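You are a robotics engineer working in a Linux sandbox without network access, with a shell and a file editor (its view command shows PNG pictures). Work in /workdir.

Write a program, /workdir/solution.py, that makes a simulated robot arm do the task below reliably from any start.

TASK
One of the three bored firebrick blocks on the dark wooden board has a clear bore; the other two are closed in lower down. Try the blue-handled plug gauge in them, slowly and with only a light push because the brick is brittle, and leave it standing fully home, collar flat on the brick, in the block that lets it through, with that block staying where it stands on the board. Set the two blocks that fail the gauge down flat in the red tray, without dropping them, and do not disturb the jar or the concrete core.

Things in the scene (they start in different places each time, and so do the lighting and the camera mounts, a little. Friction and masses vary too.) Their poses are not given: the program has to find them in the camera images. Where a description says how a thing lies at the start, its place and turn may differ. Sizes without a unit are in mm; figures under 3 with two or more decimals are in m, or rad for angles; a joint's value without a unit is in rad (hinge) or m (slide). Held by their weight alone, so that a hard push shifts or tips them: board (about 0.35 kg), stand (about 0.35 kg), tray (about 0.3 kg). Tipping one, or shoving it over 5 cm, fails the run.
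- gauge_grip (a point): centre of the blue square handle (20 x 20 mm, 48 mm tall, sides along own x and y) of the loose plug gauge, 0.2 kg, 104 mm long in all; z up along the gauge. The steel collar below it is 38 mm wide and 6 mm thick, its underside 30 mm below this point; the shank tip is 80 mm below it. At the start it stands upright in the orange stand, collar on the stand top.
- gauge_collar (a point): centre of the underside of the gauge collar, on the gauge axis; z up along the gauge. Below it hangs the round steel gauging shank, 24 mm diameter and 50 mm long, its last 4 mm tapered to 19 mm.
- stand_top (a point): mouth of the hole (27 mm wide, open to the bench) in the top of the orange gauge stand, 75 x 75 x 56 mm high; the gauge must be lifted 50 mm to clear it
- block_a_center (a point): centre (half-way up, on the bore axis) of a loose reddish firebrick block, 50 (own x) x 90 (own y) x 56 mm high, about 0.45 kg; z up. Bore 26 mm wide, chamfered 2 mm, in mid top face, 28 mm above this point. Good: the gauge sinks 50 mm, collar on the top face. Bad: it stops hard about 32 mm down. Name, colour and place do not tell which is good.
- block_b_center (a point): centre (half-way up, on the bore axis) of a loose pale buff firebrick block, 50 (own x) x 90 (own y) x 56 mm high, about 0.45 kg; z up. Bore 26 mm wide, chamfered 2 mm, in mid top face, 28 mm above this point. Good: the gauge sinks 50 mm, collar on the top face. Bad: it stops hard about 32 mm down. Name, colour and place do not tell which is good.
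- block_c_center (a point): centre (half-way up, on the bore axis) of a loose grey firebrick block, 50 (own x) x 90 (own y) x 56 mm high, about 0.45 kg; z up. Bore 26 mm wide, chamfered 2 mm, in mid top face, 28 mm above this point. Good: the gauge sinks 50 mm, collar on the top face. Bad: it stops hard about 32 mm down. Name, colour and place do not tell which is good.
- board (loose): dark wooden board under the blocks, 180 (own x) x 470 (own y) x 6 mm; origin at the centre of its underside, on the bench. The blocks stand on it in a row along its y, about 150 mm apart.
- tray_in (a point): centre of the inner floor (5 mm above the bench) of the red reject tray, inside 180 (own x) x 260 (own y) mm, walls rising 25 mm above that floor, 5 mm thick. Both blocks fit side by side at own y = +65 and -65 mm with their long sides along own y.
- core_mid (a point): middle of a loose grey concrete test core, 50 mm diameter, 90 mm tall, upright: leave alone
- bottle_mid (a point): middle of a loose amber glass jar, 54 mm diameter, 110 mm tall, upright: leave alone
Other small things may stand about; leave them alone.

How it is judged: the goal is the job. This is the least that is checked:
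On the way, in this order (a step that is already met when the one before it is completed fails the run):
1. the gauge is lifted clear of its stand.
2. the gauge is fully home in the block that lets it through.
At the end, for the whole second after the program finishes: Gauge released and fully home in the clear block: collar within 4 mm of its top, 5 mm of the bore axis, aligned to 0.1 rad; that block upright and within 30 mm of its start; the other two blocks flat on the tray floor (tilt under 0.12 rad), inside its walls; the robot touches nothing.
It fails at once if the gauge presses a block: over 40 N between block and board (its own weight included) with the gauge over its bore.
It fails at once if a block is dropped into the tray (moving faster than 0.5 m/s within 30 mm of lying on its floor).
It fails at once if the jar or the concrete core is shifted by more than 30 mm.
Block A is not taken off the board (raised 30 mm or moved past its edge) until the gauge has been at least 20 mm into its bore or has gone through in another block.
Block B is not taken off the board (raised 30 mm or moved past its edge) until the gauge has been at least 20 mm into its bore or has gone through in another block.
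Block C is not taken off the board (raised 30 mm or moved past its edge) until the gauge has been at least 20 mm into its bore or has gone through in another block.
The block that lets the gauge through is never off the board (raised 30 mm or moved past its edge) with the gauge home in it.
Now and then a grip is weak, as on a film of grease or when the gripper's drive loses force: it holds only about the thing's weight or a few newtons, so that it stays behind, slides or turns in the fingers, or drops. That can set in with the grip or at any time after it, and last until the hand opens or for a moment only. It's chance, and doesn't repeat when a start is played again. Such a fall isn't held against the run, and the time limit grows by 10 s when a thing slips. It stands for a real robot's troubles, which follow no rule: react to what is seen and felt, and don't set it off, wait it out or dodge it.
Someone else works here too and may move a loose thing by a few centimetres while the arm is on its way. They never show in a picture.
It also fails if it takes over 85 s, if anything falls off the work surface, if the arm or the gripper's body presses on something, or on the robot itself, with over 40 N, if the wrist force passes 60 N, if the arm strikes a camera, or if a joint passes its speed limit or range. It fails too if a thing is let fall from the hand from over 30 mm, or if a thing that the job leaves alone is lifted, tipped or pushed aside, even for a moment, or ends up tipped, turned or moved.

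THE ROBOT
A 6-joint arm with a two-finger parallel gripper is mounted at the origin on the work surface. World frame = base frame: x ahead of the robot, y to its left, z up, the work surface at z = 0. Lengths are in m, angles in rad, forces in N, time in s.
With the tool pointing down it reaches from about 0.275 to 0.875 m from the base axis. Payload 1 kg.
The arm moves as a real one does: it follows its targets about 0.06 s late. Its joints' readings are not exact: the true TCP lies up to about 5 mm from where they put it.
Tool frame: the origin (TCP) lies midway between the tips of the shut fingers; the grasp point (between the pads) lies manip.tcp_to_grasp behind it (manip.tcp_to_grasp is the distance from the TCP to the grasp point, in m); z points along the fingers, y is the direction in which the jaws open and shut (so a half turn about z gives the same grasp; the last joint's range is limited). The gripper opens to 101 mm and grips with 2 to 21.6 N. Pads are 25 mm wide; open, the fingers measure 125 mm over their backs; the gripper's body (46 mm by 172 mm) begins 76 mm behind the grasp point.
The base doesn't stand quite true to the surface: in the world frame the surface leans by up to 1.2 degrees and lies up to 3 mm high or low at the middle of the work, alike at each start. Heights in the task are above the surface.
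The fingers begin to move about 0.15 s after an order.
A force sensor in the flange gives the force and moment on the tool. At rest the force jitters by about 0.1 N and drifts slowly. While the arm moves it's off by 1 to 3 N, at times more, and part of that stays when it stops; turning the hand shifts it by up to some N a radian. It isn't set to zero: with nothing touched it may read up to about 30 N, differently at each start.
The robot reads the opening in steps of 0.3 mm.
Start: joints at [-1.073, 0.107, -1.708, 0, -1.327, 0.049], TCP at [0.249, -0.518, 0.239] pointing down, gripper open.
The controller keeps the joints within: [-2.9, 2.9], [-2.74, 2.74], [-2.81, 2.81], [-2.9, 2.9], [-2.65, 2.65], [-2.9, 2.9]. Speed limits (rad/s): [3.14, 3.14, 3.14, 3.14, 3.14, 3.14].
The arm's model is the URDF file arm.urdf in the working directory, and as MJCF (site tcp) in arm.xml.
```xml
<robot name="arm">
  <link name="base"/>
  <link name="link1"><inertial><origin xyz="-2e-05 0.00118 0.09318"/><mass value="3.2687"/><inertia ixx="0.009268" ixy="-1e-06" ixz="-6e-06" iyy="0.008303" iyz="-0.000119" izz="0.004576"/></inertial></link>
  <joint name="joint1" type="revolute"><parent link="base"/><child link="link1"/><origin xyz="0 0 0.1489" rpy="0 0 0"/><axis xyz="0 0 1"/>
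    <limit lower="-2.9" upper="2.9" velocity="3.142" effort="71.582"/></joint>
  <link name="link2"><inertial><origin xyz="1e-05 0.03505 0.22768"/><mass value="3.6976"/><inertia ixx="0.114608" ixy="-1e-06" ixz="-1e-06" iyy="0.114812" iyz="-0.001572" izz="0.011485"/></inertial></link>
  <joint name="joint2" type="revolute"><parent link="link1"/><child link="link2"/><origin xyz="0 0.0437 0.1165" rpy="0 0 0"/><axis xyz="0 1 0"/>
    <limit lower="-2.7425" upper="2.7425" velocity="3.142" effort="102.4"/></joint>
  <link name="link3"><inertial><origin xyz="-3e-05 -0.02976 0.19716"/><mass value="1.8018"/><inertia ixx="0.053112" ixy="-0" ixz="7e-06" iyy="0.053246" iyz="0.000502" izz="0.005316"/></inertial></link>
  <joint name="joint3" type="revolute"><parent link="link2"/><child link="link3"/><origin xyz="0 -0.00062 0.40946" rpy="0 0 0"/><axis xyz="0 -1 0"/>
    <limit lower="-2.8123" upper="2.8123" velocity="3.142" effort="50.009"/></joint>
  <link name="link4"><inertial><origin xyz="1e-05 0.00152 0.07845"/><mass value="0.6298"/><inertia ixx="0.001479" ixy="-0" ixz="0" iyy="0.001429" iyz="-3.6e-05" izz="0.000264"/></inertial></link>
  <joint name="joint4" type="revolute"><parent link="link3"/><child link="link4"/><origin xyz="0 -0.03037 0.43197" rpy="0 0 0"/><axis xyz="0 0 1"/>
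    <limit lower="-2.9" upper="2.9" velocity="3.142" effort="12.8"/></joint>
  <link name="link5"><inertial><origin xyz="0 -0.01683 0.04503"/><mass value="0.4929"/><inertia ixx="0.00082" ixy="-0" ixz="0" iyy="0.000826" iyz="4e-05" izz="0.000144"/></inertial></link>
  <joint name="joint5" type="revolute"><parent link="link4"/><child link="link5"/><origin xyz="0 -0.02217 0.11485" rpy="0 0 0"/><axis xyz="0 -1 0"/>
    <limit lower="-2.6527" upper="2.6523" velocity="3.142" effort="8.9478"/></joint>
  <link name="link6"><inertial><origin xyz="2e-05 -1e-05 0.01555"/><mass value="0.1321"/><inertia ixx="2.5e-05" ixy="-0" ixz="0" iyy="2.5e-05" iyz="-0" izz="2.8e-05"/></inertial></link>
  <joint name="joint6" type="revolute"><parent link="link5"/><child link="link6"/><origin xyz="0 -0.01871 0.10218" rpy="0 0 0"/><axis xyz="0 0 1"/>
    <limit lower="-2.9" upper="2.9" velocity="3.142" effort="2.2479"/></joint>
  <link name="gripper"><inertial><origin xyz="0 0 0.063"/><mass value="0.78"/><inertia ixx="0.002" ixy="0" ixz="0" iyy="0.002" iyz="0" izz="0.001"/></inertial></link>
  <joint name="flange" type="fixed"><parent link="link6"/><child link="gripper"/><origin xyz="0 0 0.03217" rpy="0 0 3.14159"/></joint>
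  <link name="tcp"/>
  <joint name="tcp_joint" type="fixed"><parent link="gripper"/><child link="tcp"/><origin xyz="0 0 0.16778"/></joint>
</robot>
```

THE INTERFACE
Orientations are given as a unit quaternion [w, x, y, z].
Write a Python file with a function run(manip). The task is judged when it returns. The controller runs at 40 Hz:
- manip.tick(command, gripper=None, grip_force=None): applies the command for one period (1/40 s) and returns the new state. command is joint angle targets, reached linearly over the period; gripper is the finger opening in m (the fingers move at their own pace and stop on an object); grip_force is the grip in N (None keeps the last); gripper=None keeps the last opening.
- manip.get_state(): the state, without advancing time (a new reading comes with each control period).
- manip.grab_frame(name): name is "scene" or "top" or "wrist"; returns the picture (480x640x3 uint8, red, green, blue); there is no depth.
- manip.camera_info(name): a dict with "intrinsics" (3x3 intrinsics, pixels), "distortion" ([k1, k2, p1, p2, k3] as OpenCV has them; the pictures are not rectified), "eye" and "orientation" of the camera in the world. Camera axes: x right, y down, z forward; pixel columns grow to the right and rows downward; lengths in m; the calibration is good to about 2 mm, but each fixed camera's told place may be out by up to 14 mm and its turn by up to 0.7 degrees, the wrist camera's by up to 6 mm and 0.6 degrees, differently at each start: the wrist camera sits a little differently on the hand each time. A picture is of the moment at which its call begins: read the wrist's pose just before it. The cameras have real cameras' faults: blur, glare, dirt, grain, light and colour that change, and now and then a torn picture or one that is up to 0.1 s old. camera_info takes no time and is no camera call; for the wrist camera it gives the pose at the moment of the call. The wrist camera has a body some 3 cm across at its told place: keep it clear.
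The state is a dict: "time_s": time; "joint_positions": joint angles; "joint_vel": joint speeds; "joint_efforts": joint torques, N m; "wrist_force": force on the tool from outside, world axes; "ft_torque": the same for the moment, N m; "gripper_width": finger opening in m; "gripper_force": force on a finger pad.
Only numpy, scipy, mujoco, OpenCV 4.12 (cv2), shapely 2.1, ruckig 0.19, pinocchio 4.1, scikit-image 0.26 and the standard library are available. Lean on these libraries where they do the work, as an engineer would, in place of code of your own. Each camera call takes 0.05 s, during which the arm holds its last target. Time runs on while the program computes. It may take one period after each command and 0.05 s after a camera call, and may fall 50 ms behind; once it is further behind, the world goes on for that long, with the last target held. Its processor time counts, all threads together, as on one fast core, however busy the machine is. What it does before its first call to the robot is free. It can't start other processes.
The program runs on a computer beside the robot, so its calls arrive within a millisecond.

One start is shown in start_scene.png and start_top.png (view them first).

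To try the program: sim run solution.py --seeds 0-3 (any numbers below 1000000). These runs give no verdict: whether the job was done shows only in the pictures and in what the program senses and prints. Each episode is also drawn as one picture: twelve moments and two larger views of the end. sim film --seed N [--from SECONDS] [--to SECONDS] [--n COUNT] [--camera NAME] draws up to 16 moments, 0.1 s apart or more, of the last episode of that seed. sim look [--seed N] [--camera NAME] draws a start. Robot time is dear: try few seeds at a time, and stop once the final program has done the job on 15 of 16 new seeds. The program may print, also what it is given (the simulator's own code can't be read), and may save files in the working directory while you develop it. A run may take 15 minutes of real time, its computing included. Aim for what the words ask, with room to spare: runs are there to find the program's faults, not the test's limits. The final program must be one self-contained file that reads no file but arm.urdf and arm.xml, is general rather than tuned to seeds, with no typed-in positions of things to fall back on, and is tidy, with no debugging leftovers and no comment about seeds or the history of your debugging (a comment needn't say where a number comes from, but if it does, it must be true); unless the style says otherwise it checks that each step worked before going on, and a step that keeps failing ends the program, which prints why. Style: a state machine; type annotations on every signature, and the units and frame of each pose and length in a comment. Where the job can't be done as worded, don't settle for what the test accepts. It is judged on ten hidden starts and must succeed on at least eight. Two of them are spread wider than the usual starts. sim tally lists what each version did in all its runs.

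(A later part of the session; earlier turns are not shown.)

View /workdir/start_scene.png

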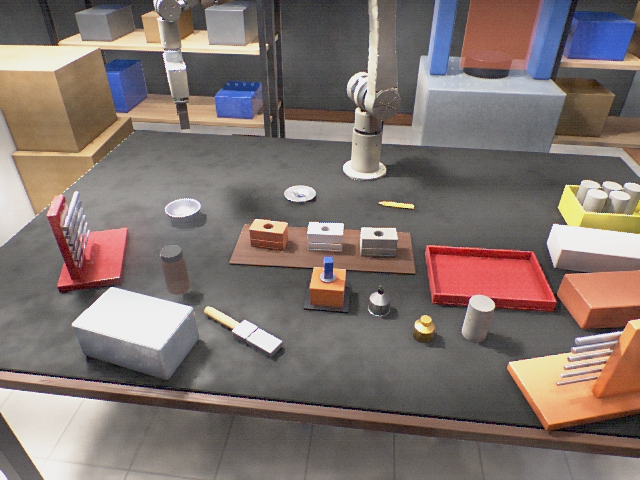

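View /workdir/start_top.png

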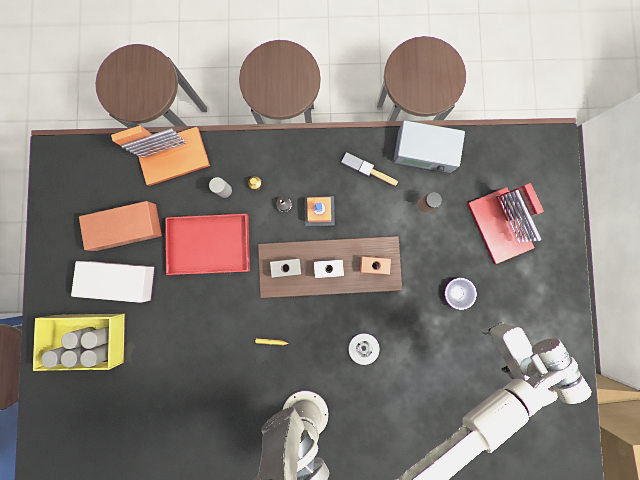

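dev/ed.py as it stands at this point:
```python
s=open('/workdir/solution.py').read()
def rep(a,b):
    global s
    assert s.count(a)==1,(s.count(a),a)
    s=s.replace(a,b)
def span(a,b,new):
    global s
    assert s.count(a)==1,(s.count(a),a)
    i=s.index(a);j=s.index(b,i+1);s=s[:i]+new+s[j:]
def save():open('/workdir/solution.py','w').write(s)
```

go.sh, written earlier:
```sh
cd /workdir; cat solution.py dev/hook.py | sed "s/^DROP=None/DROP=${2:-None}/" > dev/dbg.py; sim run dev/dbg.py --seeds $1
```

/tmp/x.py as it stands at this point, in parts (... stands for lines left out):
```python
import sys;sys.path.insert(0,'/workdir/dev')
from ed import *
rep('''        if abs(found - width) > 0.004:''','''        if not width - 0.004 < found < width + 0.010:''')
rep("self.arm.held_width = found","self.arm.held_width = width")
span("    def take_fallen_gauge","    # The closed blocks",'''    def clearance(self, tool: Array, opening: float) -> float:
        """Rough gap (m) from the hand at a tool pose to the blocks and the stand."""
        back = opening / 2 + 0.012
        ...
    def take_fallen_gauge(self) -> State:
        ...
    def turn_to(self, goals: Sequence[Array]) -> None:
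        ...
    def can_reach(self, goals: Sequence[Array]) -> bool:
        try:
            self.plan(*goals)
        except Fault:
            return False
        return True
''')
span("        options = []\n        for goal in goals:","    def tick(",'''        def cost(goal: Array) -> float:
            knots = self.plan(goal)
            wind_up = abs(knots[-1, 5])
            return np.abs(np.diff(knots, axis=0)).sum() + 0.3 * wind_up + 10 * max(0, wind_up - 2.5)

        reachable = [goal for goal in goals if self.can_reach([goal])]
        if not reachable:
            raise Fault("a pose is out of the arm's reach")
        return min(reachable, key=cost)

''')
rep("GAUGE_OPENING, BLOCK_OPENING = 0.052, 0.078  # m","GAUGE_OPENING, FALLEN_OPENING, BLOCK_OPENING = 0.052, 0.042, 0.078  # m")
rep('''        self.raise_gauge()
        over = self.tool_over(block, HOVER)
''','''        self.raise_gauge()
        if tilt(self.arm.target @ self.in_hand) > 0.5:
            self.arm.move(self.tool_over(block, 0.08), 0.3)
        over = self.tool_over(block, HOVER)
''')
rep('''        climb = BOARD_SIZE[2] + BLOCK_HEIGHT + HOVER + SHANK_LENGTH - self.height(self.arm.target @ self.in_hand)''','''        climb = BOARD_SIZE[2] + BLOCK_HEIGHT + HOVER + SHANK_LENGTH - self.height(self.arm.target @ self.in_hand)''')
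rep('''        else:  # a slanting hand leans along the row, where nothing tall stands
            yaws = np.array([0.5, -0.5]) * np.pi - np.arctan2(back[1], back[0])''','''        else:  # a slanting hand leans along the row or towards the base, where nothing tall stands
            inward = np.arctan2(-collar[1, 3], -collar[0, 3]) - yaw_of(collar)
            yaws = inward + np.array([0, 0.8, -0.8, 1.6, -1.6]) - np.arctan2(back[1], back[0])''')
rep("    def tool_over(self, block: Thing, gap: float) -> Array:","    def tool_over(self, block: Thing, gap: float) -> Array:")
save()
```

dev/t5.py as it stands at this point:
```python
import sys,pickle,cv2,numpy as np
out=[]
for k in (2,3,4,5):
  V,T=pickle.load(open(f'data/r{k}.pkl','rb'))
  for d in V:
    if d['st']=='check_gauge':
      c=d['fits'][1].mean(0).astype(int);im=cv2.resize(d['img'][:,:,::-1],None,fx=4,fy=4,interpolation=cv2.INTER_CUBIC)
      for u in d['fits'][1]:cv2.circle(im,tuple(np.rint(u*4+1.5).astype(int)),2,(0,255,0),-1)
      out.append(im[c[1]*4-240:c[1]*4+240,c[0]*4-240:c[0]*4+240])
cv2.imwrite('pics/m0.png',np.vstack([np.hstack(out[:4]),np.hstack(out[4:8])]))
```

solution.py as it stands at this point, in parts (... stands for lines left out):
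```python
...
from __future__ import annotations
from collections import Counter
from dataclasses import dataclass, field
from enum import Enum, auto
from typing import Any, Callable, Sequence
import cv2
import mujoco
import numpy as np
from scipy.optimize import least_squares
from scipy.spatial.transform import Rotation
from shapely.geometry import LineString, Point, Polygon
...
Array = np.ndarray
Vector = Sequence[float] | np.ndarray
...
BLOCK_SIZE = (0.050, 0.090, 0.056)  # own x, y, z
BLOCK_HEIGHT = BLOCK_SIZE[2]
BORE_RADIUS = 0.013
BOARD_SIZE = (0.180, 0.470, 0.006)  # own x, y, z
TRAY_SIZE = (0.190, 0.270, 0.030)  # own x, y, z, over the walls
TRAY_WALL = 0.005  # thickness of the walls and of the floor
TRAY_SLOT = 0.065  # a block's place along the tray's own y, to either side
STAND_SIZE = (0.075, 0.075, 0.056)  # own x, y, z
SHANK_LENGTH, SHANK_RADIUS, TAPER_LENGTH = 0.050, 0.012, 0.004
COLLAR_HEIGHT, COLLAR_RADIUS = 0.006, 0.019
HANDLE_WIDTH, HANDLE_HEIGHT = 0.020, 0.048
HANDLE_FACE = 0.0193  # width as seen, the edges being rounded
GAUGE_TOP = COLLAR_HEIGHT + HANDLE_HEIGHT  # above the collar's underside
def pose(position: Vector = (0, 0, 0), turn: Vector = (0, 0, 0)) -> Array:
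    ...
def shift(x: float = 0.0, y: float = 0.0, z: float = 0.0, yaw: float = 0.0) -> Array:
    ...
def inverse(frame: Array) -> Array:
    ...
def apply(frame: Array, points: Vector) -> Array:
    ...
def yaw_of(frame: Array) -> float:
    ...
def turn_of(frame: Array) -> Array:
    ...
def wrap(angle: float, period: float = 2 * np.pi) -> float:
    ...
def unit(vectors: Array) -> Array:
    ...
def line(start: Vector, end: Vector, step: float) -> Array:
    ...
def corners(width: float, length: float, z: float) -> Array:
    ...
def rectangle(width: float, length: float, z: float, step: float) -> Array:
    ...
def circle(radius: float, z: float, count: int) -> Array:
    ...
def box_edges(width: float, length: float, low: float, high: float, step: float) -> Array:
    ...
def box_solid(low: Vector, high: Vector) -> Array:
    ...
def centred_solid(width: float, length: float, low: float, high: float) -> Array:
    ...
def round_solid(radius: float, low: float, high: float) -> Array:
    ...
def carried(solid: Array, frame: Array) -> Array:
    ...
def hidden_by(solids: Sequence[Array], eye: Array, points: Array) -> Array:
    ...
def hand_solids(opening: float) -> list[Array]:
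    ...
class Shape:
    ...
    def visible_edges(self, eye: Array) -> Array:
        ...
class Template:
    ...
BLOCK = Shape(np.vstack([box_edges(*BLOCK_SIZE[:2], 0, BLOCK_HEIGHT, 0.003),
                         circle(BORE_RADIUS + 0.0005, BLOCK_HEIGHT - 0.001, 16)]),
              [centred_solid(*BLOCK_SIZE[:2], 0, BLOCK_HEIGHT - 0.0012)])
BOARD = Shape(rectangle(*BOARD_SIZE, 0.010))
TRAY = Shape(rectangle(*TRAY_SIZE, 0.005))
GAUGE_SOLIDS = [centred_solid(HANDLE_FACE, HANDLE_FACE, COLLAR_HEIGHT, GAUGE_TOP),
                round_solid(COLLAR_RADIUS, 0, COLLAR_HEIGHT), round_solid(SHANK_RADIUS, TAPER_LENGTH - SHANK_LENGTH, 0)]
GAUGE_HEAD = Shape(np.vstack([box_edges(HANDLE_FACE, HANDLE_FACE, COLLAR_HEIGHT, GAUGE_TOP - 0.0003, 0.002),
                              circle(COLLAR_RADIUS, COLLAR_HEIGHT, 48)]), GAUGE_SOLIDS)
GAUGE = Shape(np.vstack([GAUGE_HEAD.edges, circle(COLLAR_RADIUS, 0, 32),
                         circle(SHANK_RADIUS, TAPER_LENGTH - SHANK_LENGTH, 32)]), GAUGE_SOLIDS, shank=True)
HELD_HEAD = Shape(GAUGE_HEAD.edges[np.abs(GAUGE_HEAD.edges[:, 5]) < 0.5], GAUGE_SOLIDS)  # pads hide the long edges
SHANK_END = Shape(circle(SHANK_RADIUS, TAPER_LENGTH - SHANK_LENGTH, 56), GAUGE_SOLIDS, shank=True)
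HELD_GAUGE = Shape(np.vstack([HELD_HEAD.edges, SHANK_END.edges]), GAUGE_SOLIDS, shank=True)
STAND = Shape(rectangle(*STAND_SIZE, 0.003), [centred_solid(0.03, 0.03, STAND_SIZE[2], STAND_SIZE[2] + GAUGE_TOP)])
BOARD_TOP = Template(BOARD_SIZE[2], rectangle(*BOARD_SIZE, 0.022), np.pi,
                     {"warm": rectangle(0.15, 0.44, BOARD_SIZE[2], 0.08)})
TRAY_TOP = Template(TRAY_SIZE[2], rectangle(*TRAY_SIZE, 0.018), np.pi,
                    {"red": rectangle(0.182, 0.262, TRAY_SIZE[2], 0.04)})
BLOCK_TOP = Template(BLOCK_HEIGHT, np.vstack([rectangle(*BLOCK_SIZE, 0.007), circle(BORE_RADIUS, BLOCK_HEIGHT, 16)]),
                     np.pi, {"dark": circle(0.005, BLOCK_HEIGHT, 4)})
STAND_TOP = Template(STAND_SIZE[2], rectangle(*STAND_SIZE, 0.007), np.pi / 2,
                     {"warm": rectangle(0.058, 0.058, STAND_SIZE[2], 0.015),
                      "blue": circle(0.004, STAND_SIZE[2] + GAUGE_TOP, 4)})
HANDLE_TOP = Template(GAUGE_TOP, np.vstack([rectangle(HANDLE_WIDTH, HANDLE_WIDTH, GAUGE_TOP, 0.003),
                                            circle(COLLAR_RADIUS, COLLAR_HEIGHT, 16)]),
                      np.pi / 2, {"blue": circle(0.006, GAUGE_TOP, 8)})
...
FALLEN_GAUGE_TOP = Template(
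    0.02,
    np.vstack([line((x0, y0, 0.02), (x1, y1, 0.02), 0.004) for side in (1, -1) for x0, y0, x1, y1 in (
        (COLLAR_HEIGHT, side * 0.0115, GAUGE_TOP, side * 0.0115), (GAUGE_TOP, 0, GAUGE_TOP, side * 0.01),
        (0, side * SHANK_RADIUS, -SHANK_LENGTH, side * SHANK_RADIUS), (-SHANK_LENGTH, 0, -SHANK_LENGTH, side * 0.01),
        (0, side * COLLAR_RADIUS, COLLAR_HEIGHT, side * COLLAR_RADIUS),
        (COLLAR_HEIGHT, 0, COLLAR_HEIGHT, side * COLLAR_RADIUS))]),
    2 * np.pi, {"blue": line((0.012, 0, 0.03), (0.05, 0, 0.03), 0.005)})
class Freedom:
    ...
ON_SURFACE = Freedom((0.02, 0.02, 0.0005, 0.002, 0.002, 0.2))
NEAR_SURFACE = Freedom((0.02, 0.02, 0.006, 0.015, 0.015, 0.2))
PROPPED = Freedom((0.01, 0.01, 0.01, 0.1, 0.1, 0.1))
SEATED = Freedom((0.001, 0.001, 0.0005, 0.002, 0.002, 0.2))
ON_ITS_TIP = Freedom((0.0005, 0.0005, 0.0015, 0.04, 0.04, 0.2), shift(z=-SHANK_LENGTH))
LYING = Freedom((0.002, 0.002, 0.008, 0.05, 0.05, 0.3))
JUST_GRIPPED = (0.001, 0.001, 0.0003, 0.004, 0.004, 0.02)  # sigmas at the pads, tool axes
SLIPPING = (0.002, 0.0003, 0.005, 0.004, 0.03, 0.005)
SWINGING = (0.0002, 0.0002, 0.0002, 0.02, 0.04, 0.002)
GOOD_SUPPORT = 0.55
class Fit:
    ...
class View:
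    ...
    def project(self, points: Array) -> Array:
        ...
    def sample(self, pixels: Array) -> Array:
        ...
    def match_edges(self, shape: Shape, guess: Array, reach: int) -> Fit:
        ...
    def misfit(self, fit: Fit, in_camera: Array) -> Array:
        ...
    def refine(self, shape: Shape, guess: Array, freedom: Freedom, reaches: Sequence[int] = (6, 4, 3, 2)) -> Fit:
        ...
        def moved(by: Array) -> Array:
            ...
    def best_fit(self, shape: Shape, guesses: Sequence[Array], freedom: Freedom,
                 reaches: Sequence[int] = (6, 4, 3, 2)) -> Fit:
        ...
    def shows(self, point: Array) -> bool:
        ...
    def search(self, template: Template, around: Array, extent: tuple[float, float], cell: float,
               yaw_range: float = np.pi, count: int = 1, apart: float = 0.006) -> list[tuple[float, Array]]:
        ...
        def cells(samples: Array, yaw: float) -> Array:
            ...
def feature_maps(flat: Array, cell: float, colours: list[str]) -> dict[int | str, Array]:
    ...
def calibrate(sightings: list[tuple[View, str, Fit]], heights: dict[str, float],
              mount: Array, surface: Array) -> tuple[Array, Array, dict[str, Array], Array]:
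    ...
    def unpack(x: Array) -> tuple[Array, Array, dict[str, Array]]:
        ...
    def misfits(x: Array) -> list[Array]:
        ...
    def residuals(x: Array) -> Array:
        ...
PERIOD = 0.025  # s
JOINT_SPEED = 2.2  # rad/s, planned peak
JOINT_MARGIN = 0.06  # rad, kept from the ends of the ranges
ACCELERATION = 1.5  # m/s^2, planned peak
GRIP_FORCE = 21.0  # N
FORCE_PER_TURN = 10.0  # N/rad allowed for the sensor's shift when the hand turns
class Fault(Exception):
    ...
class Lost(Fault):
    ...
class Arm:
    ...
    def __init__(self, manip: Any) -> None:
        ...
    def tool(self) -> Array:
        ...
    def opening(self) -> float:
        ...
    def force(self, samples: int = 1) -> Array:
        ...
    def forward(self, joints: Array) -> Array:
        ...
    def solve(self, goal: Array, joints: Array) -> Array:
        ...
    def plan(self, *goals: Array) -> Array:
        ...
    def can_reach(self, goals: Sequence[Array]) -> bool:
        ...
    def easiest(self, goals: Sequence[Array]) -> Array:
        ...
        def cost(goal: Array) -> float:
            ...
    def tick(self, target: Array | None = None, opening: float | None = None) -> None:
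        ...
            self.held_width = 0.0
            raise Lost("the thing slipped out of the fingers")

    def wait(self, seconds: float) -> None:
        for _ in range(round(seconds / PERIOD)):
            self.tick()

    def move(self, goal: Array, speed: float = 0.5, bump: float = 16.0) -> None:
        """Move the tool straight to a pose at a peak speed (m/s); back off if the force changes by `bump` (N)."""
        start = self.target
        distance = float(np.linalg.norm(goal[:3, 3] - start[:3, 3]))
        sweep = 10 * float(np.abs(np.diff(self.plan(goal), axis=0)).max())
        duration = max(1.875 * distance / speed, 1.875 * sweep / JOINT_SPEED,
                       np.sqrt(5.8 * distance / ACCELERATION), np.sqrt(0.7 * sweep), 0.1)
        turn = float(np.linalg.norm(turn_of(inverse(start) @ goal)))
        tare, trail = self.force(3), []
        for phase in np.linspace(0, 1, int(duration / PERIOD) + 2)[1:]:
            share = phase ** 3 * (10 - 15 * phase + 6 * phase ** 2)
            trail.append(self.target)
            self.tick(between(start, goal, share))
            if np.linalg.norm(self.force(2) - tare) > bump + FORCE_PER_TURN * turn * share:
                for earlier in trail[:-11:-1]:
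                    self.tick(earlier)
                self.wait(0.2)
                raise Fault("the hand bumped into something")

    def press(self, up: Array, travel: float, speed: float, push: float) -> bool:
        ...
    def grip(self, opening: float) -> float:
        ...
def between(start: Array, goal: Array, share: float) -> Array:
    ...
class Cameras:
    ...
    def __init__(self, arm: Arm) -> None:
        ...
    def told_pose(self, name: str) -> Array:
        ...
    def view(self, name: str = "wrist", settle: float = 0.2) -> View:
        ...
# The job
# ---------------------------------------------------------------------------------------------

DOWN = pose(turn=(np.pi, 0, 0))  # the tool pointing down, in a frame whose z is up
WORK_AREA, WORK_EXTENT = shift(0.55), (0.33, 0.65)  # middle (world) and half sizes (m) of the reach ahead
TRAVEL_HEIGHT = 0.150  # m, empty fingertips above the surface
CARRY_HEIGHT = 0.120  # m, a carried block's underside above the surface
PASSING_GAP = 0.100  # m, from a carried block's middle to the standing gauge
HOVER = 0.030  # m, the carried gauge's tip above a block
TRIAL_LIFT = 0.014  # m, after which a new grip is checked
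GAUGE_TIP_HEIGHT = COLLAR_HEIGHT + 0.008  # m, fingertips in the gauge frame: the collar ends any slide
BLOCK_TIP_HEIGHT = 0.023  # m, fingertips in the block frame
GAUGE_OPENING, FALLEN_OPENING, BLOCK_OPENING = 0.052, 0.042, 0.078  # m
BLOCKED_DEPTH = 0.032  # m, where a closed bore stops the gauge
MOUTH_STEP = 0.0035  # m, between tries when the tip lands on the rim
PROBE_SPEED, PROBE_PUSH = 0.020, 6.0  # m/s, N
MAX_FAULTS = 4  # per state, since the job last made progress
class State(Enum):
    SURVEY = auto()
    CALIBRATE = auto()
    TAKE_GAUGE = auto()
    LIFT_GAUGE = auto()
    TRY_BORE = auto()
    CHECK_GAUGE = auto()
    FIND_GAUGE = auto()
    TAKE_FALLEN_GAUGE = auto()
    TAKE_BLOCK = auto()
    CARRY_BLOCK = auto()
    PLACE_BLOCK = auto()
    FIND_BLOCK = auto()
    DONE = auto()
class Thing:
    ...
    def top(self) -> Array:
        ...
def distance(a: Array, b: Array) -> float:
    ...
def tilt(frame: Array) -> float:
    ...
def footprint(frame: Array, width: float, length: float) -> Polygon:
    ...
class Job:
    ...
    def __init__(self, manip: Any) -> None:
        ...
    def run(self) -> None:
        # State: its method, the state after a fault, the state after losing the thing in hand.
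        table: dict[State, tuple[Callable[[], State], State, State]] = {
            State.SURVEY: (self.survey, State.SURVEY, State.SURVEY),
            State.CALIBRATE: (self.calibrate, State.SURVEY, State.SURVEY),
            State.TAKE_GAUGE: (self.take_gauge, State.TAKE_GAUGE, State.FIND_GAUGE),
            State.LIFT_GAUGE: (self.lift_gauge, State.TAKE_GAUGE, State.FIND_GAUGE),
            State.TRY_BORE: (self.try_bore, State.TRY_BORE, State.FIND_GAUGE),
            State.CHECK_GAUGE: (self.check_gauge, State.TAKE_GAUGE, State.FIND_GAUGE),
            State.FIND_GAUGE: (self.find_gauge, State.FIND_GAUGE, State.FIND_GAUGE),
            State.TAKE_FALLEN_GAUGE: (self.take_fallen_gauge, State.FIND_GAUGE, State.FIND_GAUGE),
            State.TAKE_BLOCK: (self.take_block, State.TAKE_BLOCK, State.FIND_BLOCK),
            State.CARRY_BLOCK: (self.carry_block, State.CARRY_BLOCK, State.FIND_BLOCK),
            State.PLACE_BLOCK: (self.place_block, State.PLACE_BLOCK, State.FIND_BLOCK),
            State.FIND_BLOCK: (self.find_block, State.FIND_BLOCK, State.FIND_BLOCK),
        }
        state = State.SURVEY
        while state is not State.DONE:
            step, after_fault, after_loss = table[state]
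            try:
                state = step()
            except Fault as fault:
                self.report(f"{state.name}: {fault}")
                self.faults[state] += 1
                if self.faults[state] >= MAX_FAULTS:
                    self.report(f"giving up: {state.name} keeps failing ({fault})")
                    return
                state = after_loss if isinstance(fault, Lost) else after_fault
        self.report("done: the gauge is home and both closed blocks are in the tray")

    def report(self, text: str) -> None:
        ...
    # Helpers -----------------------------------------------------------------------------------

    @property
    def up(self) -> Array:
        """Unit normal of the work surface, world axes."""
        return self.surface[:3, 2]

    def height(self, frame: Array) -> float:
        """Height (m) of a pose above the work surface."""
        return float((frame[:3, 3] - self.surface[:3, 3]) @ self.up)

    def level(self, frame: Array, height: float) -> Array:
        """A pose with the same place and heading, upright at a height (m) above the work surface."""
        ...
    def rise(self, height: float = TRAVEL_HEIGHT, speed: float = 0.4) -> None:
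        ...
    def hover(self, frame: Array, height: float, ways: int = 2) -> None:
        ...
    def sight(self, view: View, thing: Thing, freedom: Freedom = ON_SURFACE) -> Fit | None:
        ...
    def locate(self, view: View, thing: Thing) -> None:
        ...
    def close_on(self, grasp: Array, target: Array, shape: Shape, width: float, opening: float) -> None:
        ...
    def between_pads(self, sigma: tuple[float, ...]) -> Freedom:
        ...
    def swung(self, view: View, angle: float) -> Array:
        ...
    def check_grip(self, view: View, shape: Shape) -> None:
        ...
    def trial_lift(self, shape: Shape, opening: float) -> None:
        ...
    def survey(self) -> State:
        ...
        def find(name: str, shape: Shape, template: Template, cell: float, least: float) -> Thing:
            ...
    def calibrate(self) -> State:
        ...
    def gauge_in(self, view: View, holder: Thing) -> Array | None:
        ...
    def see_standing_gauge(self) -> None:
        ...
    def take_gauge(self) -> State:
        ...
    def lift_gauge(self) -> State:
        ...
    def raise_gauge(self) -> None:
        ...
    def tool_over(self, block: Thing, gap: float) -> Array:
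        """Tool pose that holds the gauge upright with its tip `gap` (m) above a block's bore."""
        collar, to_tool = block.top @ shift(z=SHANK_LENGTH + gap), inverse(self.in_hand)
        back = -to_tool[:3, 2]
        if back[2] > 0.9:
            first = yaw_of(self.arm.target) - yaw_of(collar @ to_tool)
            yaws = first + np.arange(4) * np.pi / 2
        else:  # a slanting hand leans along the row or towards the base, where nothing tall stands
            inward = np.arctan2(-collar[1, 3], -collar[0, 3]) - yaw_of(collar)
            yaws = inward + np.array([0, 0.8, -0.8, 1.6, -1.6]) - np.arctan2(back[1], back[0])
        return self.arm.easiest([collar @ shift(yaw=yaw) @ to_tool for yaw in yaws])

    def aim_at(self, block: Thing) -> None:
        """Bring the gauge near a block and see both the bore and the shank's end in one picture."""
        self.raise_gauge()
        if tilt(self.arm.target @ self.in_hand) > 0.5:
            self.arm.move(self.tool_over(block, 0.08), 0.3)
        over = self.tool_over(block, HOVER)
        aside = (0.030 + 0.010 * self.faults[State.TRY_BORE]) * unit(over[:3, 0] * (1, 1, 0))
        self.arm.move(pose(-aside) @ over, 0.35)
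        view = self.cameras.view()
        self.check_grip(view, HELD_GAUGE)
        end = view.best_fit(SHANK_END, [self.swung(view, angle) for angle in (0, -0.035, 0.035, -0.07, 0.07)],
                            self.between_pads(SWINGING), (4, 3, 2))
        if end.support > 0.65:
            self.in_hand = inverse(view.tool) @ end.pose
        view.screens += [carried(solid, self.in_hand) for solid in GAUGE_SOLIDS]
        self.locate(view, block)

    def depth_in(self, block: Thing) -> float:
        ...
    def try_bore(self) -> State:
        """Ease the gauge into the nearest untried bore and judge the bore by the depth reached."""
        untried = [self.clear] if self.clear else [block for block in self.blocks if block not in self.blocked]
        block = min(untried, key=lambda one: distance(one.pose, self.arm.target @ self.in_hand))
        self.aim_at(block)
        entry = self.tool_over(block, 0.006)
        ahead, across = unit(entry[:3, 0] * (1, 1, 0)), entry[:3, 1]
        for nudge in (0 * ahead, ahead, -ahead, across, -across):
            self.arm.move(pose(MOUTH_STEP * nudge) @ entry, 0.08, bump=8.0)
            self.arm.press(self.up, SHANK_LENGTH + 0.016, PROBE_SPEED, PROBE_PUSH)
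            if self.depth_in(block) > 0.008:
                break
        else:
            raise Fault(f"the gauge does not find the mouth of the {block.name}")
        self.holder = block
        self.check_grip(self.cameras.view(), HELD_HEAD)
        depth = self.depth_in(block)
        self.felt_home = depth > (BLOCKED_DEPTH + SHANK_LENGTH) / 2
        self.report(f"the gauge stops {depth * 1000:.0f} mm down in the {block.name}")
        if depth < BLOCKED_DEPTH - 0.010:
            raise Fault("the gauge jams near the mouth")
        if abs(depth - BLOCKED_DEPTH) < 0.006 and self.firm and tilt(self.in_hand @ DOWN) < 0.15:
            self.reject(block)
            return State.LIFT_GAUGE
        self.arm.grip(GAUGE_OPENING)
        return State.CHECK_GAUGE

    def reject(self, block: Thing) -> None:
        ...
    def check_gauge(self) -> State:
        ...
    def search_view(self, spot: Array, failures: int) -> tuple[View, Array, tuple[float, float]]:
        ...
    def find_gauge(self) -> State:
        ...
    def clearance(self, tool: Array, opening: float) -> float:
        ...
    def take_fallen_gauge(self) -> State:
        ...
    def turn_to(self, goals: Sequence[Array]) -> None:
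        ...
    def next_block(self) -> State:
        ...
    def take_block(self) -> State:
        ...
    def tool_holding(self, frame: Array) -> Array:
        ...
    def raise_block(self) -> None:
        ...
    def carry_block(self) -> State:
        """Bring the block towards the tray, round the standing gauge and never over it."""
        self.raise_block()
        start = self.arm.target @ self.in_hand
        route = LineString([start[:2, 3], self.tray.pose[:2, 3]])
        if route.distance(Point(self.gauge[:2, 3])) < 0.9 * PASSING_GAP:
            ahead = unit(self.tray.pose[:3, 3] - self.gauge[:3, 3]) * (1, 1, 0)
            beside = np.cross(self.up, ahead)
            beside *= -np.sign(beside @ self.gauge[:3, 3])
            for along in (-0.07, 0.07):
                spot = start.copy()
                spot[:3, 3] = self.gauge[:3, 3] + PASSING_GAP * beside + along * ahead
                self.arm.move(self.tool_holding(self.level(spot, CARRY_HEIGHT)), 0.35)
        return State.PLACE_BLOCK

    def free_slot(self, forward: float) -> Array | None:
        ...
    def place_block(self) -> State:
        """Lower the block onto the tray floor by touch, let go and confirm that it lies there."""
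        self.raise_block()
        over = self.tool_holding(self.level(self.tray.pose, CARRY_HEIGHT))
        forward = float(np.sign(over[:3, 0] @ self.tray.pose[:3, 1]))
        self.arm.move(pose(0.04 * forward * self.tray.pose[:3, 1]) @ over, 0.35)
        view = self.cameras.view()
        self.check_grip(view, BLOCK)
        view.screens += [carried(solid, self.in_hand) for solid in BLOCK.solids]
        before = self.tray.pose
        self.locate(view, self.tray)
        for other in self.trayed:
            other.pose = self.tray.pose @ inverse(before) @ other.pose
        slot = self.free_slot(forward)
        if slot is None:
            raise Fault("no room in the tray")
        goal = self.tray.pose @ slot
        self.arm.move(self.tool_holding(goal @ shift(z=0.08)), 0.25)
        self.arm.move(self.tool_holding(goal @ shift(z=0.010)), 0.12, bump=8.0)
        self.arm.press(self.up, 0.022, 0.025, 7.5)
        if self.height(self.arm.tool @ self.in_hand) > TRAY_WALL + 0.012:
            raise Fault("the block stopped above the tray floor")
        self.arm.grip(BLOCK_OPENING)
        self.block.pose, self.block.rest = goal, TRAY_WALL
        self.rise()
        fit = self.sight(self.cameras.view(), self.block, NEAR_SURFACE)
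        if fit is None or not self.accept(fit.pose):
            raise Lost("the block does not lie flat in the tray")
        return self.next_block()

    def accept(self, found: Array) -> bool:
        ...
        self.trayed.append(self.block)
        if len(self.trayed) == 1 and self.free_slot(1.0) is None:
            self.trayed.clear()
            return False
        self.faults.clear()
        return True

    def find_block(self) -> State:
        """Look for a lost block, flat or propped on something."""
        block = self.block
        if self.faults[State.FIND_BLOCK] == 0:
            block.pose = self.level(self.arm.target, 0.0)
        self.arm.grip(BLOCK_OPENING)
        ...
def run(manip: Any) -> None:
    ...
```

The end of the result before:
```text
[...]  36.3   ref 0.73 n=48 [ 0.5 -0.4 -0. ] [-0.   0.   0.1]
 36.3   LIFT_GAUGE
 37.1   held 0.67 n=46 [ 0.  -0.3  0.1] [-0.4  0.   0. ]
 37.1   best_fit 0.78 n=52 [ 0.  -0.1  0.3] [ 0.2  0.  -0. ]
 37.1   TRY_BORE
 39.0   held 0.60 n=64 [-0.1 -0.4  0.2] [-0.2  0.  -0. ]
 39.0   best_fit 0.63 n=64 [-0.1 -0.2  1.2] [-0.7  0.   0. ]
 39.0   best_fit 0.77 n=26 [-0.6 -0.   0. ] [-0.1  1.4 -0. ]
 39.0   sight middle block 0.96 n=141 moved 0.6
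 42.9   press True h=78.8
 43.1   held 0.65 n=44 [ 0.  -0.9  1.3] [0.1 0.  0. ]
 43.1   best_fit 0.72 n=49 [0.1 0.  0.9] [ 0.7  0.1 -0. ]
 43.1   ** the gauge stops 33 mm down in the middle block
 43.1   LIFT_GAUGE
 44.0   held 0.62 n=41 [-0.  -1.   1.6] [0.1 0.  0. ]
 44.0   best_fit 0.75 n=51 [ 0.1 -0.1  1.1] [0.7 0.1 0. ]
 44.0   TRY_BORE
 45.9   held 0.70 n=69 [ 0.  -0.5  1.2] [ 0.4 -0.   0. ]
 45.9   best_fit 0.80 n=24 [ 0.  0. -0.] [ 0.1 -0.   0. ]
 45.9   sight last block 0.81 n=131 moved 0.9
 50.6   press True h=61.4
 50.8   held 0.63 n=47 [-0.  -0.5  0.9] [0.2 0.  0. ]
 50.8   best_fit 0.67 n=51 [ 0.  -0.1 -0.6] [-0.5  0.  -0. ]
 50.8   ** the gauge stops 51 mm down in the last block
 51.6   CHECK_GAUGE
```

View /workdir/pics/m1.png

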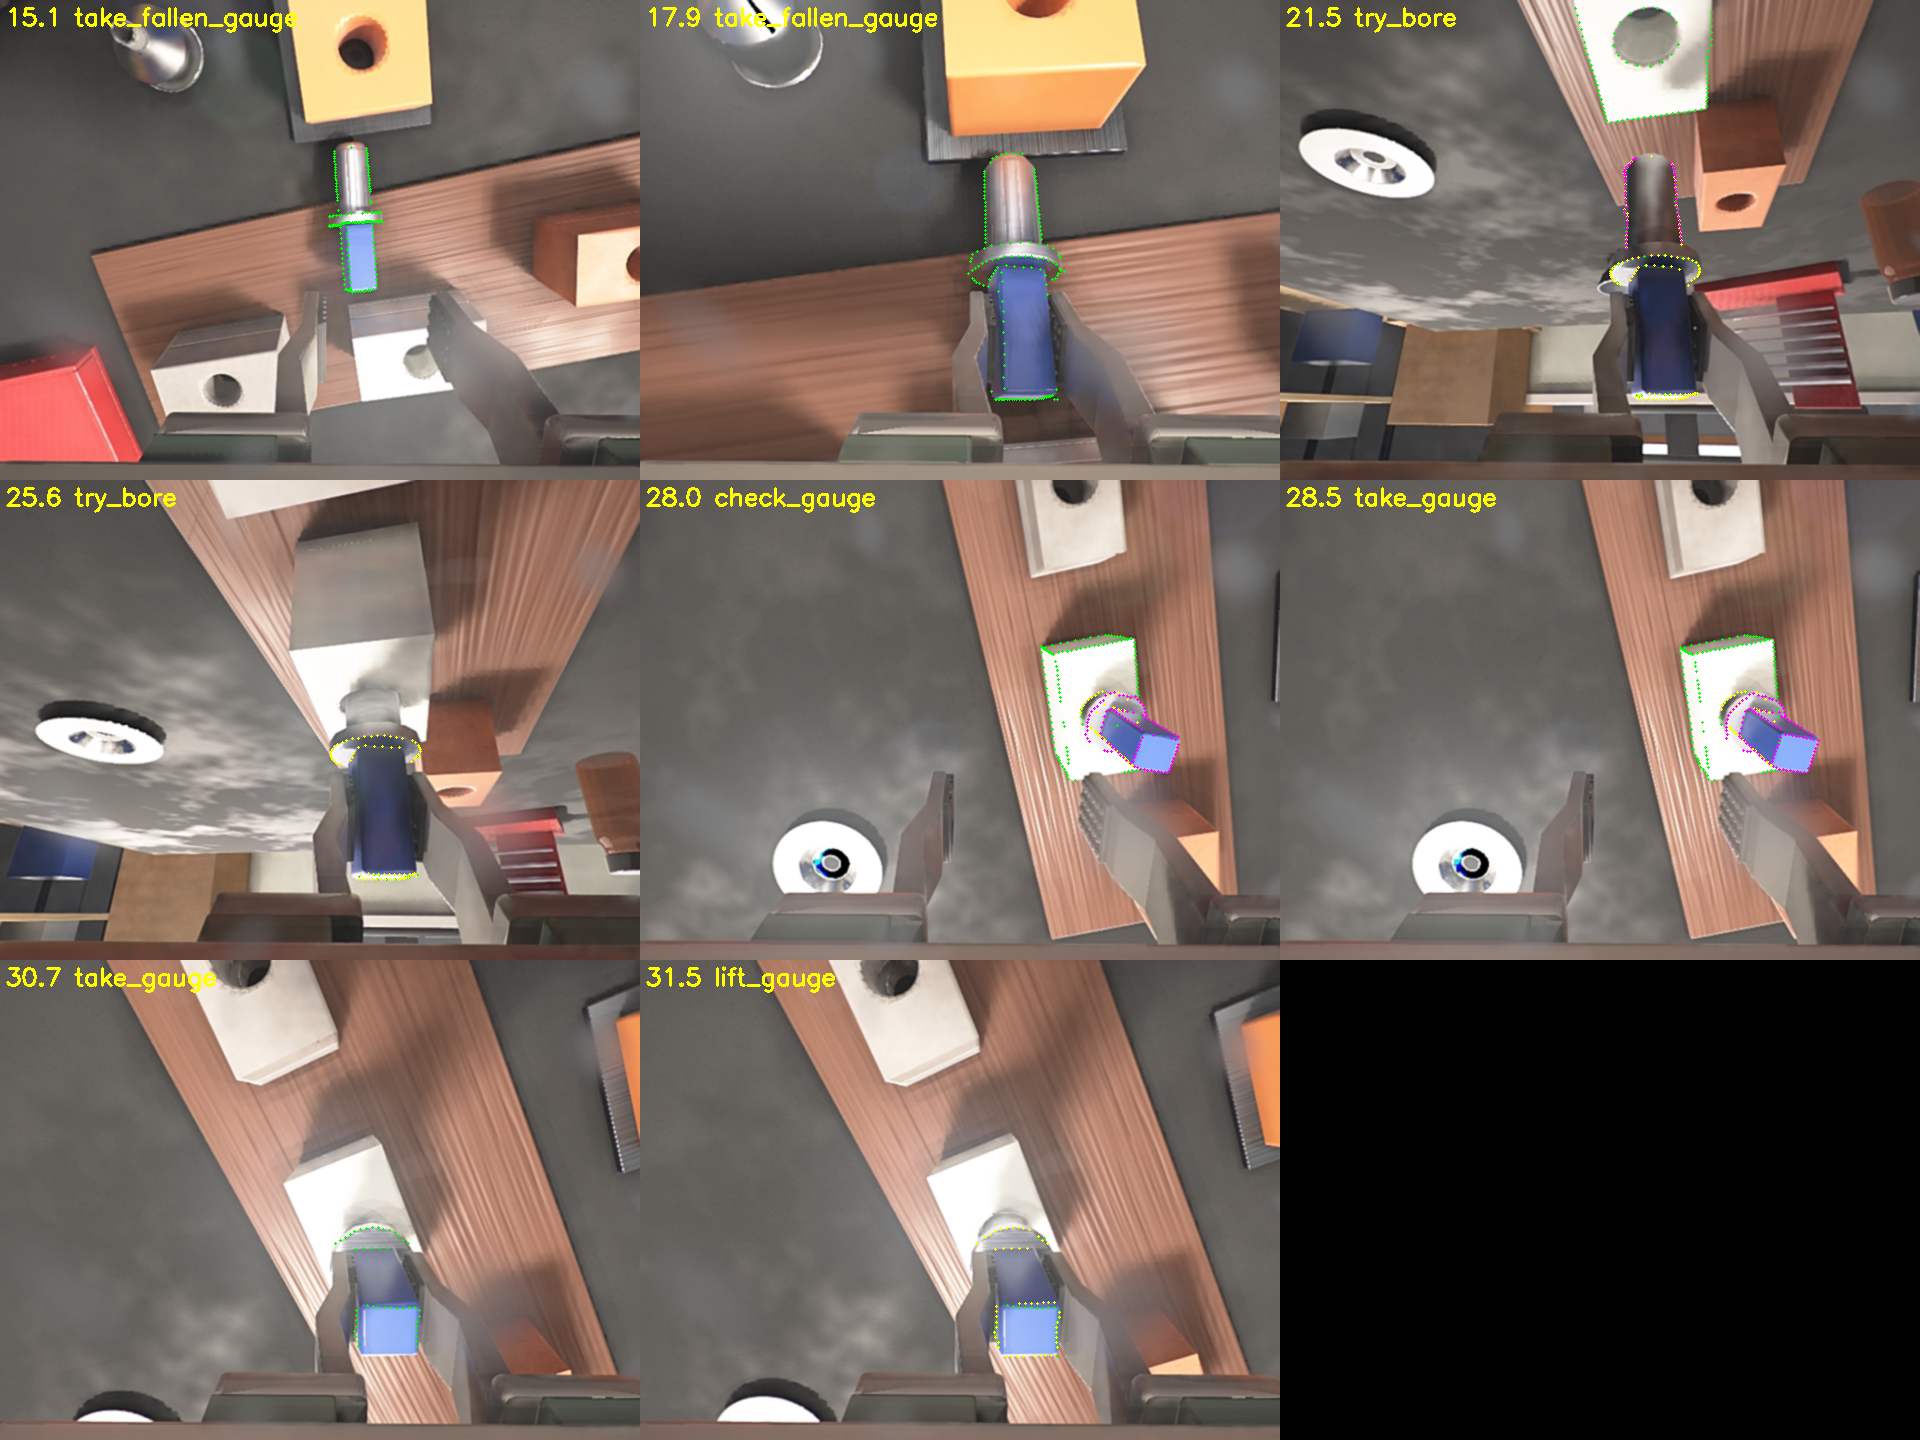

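```bash
cd /workdir; cat > /tmp/x.py <<'E'
import sys;sys.path.insert(0,'/workdir/dev')
from ed import *
rep('''        aside = (0.030 + 0.010 * self.faults[State.TRY_BORE]) * unit(over[:3, 0] * (1, 1, 0))
        self.arm.move(pose(-aside) @ over, 0.35)''','''        setback = (-0.020 if self.slanting else 0.030) + 0.010 * self.faults[State.TRY_BORE]
        self.arm.move(pose(-setback * unit(over[:3, 0] * (1, 1, 0))) @ over, CARRY_SPEED)''')
rep('''        back = -to_tool[:3, 2]
        if back[2] > 0.9:''','''        if not self.slanting:''')
rep("np.arctan2(back[1], back[0])","np.arctan2(-to_tool[1, 2], -to_tool[0, 2])")
rep("self.firm and tilt(self.in_hand @ DOWN) < 0.15","self.firm and not self.slanting")
rep('''    def height(self, frame''','''    @property
    def slanting(self) -> bool:
        """Whether the held thing's axis is well off the fingers'."""
        return tilt(self.in_hand @ DOWN) > 0.4

    def height(self, frame''')
rep("PASSING_GAP = ","CARRY_SPEED = 0.4  # m/s, peak\nPASSING_GAP = ")
rep("CARRY_HEIGHT)), 0.35)","CARRY_HEIGHT)), CARRY_SPEED)")
rep("@ over, 0.35)","@ over, CARRY_SPEED)")
rep("speed: float = 0.5, bump","speed: float = 0.6, bump")
save()
E
python3 /tmp/x.py; (sh dev/go.sh 10 "('place_block',1,0.3)"; sh dev/go.sh 11 "('place_block',1,0.6)"; sh dev/go.sh 12 "('carry_block',1,0.4)";  sh dev/go.sh 13 "('place_block',2,0.9)"); for k in 10 11 12 13; do echo; sed -n '/INJECTED/,$p' data/r$k.log | head -24; done; python3 - <<'E'
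import pickle,cv2,numpy as np
out=[]
for k in (10,11,12,13):
  V,T=pickle.load(open(f'data/r{k}.pkl','rb'))
  d=[d for d in V if d['st']=='find_block']
  if d:
    im=d[0]['img'][:,:,::-1].copy()
    for f in d[0]['fits']:
      for u in f:cv2.circle(im,tuple(np.rint(u).astype(int)),1,(0,255,0),-1)
    out.append(im)
while len(out)<4:out.append(out[0]*0)
cv2.imwrite('pics/m0.png',np.vstack([np.hstack(out[:2]),np.hstack(out[2:])]))
E
```

View /workdir/pics/m0.png

```text
seed 10: ran (38.78 s, 0.92 s of it while the program computed)
  peaks (forces smoothed over 0.04 s; joint_speed as a share of its limit): {'wrist_N': 7.15, 'joint_speed': 0.69}
  printed:
     15.9 s  the gauge stops 51 mm down in the first block
     25.4 s  PLACE_BLOCK: the thing slipped out of the fingers
     27.1 s  FIND_BLOCK: cannot find the block standing the right way up
     30.5 s  FIND_BLOCK: cannot find the block standing the right way up
     33.9 s  FIND_BLOCK: cannot find the block standing the right way up
     37.2 s  FIND_BLOCK: cannot find the block standing the right way up
     37.2 s  giving up: FIND_BLOCK keeps failing (cannot find the block standing the right way up)
    record 10
seed 10 drawn, picture: /workdir/pics/film_14_10.png
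1 run
seed 11: ran (54.72 s, 0.89 s of it while the program computed)
  peaks (forces smoothed over 0.04 s; joint_speed as a share of its limit): {'wrist_N': 9.67, 'joint_speed': 0.69}
  printed:
      9.0 s  the held thing has moved 15 mm and 0.02 rad in the fingers
     10.5 s  LIFT_GAUGE: the grip is weak
     20.5 s  the gauge stops 33 mm down in the first block
     27.8 s  the gauge stops 50 mm down in the middle block
     35.9 s  PLACE_BLOCK: the thing slipped out of the fingers
     39.0 s  TAKE_BLOCK: cannot see the first block
     43.8 s  TAKE_BLOCK: the hand bumped into something
     48.6 s  TAKE_BLOCK: the fingers closed to 1 mm instead of 50
     53.4 s  TAKE_BLOCK: the fingers closed to 1 mm instead of 50
     53.4 s  giving up: TAKE_BLOCK keeps failing (the fingers closed to 1 mm instead of 50)
    record 11
seed 11 drawn, picture: /workdir/pics/film_15_11.png
1 run
seed 12: ran (65.45 s, 0.75 s of it while the program computed)
  peaks (forces smoothed over 0.04 s; joint_speed as a share of its limit): {'wrist_N': 7.46, 'joint_speed': 0.69}
  printed:
     14.9 s  the gauge stops 35 mm down in the middle block
     21.6 s  the gauge stops 35 mm down in the first block
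     29.6 s  the gauge stops 53 mm down in the last block
     37.0 s  PLACE_BLOCK: the thing slipped out of the fingers
     63.9 s  done: the gauge is home and both closed blocks are in the tray
    record 12
seed 12 drawn, picture: /workdir/pics/film_16_12.png
1 run
seed 13: ran (55.44 s, 0.89 s of it while the program computed)
  peaks (forces smoothed over 0.04 s; joint_speed as a share of its limit): {'wrist_N': 7.49, 'joint_speed': 0.69}; upsets: ['tray was moved 32 mm at 21.1 s']
  printed:
     15.5 s  the gauge stops 33 mm down in the middle block
     21.9 s  the gauge stops 33 mm down in the first block
     29.9 s  the gauge stops 52 mm down in the last block
     50.0 s  PLACE_BLOCK: the thing slipped out of the fingers
     53.9 s  done: the gauge is home and both closed blocks are in the tray
    record 13
seed 13 drawn, picture: /workdir/pics/film_17_13.png
1 run

 24.8   INJECTED DROP
 25.4   ** PLACE_BLOCK: the thing slipped out of the fingers
 25.4   FIND_BLOCK
 27.1   search [0.44, 0.42, 0.41, 0.41, 0.41, 0.41] [461.9 415.6   8.2] [  0.4   0.4 -87.3]
 27.1   best_fit 0.48 n=74 [-1.7 -4.  -1.7] [-4.1 -5.6 -4.1]
 27.1   ** FIND_BLOCK: cannot find the block standing the right way up
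 27.1   FIND_BLOCK
 30.5   search [0.78, 0.58, 0.55, 0.5, 0.48, 0.47] [ 487.  -252.1    2. ] [ 0.5 -0.   6.4]
 30.5   best_fit 0.61 n=107 [557.8 425.3  -4.2] [ -14.3    6.8 -170.9]
 30.5   ** FIND_BLOCK: cannot find the block standing the right way up
 30.5   FIND_BLOCK
 33.9   search [0.43, 0.42, 0.41, 0.4, 0.39, 0.38] [430.4 393.6   8. ] [  0.5   0.2 -35.8]
 33.9   best_fit 0.48 n=82 [ 163.8 -155.2  -28.6] [  1.   -0.5 -57.1]
 33.9   ** FIND_BLOCK: cannot find the block standing the right way up
 33.9   FIND_BLOCK
 37.2   search [0.78, 0.58, 0.55, 0.5, 0.48, 0.47] [ 487.  -252.1    2. ] [ 0.5 -0.   6.4]
 37.2   best_fit 0.60 n=106 [557.8 425.4  -4.2] [ -14.4    6.7 -170.9]
 37.2   ** FIND_BLOCK: cannot find the block standing the right way up
 37.2   ** giving up: FIND_BLOCK keeps failing (cannot find the block standing the right way up)

 35.4   INJECTED DROP
 35.9   ** PLACE_BLOCK: the thing slipped out of the fingers
 35.9   FIND_BLOCK
 37.7   search [0.49, 0.47, 0.45, 0.42, 0.42, 0.42] [604.1 -16.    5. ] [   0.5    0.4 -119.3]
 37.7   best_fit 0.89 n=97 [  66.9 -175.8   19.5] [ 22.3 -23.2 114. ]
 37.7   TAKE_BLOCK
 39.0   ** TAKE_BLOCK: cannot see the first block
 39.0   FIND_BLOCK
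 40.4   search [0.45, 0.44, 0.44, 0.43, 0.41, 0.41] [597.4 -24.7   4.9] [  0.5  -0.1 -26.8]
 40.4   best_fit 0.65 n=32 [-127.2 -258.1    0.7] [   0.9  -27.1 -153.7]
 40.4   TAKE_BLOCK
 43.8   ** TAKE_BLOCK: the hand bumped into something
 43.8   TAKE_BLOCK
 48.6   ** TAKE_BLOCK: the fingers closed to 1 mm instead of 50
 48.6   TAKE_BLOCK
 53.4   ** TAKE_BLOCK: the fingers closed to 1 mm instead of 50
 53.4   ** giving up: TAKE_BLOCK keeps failing (the fingers closed to 1 mm instead of 50)

 36.5   INJECTED DROP
 37.0   PLACE_BLOCK
 37.0   ** PLACE_BLOCK: the thing slipped out of the fingers
 37.0   FIND_BLOCK
 38.8   search [0.75, 0.72, 0.46, 0.45, 0.38, 0.38] [ 459.4 -146.9   10.5] [ 0.4  0.5 -4.3]
 38.8   best_fit 0.84 n=149 [ 4.  -3.5 -8.2] [ 0.1  0.1 -1.1]
 38.8   TAKE_BLOCK
 40.0   sight first block 0.89 n=154 moved 1.0
 42.1   ref 0.66 n=103 [ 0.4  0.3 -0.1] [-0.1  0.  -0.4]
 42.9   held 0.85 n=106 [ 0.3 -0.3 -1.8] [-0.1  0.1  0.2]
 42.9   CARRY_BLOCK
 43.8   PLACE_BLOCK
 45.5   held 0.79 n=103 [ 0.3 -0.3 -2.1] [-0.1  0.1  0.2]
 45.5   sight tray 0.99 n=103 moved 10.3
 48.0   press True h=7.4
 49.5   sight first block 0.94 n=155 moved 1.5
 49.5   TAKE_BLOCK
 51.0   sight middle block 0.88 n=128 moved 0.7
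 53.1   ref 0.89 n=107 [-0.8  0.2 -0.3] [ 0.  -0.1 -0.1]
 53.9   held 0.92 n=124 [ 0.   0.  -0.8] [-0.3 -0.2  0. ]
 53.9   CARRY_BLOCK
 54.8   PLACE_BLOCK
 56.9   held 0.95 n=122 [ 0.1  0.  -0.6] [ 0.3 -0.2 -0. ]
 56.9   sight tray 0.99 n=98 moved 0.4

 49.4   INJECTED DROP
 50.0   ** PLACE_BLOCK: the thing slipped out of the fingers
 50.0   FIND_BLOCK
 51.8   search [0.81, 0.69, 0.49, 0.45, 0.44, 0.41] [441.3 388.3  11.7] [ 0.3  0.1 -1.7]
 51.8   best_fit 0.96 n=140 [-3.7 -0.2  1.9] [-0.7  0.8 -1.7]
 51.8   CHECK_GAUGE
 53.9   sight last block 0.74 n=107 moved 1.0
 53.9   search [0.7] [ 480.4 -212.5   63. ] [  0.2   0.1 -12.6]
 53.9   seated 0.70 n=111 [ 0.1 -0.5 -0.1] [-0.  -0.  -0.3]
 53.9   search [0.45] [ 476.  -207.8   81. ] [  0.2   0.1 -21.6]
 53.9   proud 0.50 n=85 [-1.3 -0.2  0. ] [ 0.2 -1.4 -3.3]
 53.9   ** done: the gauge is home and both closed blocks are in the tray
```

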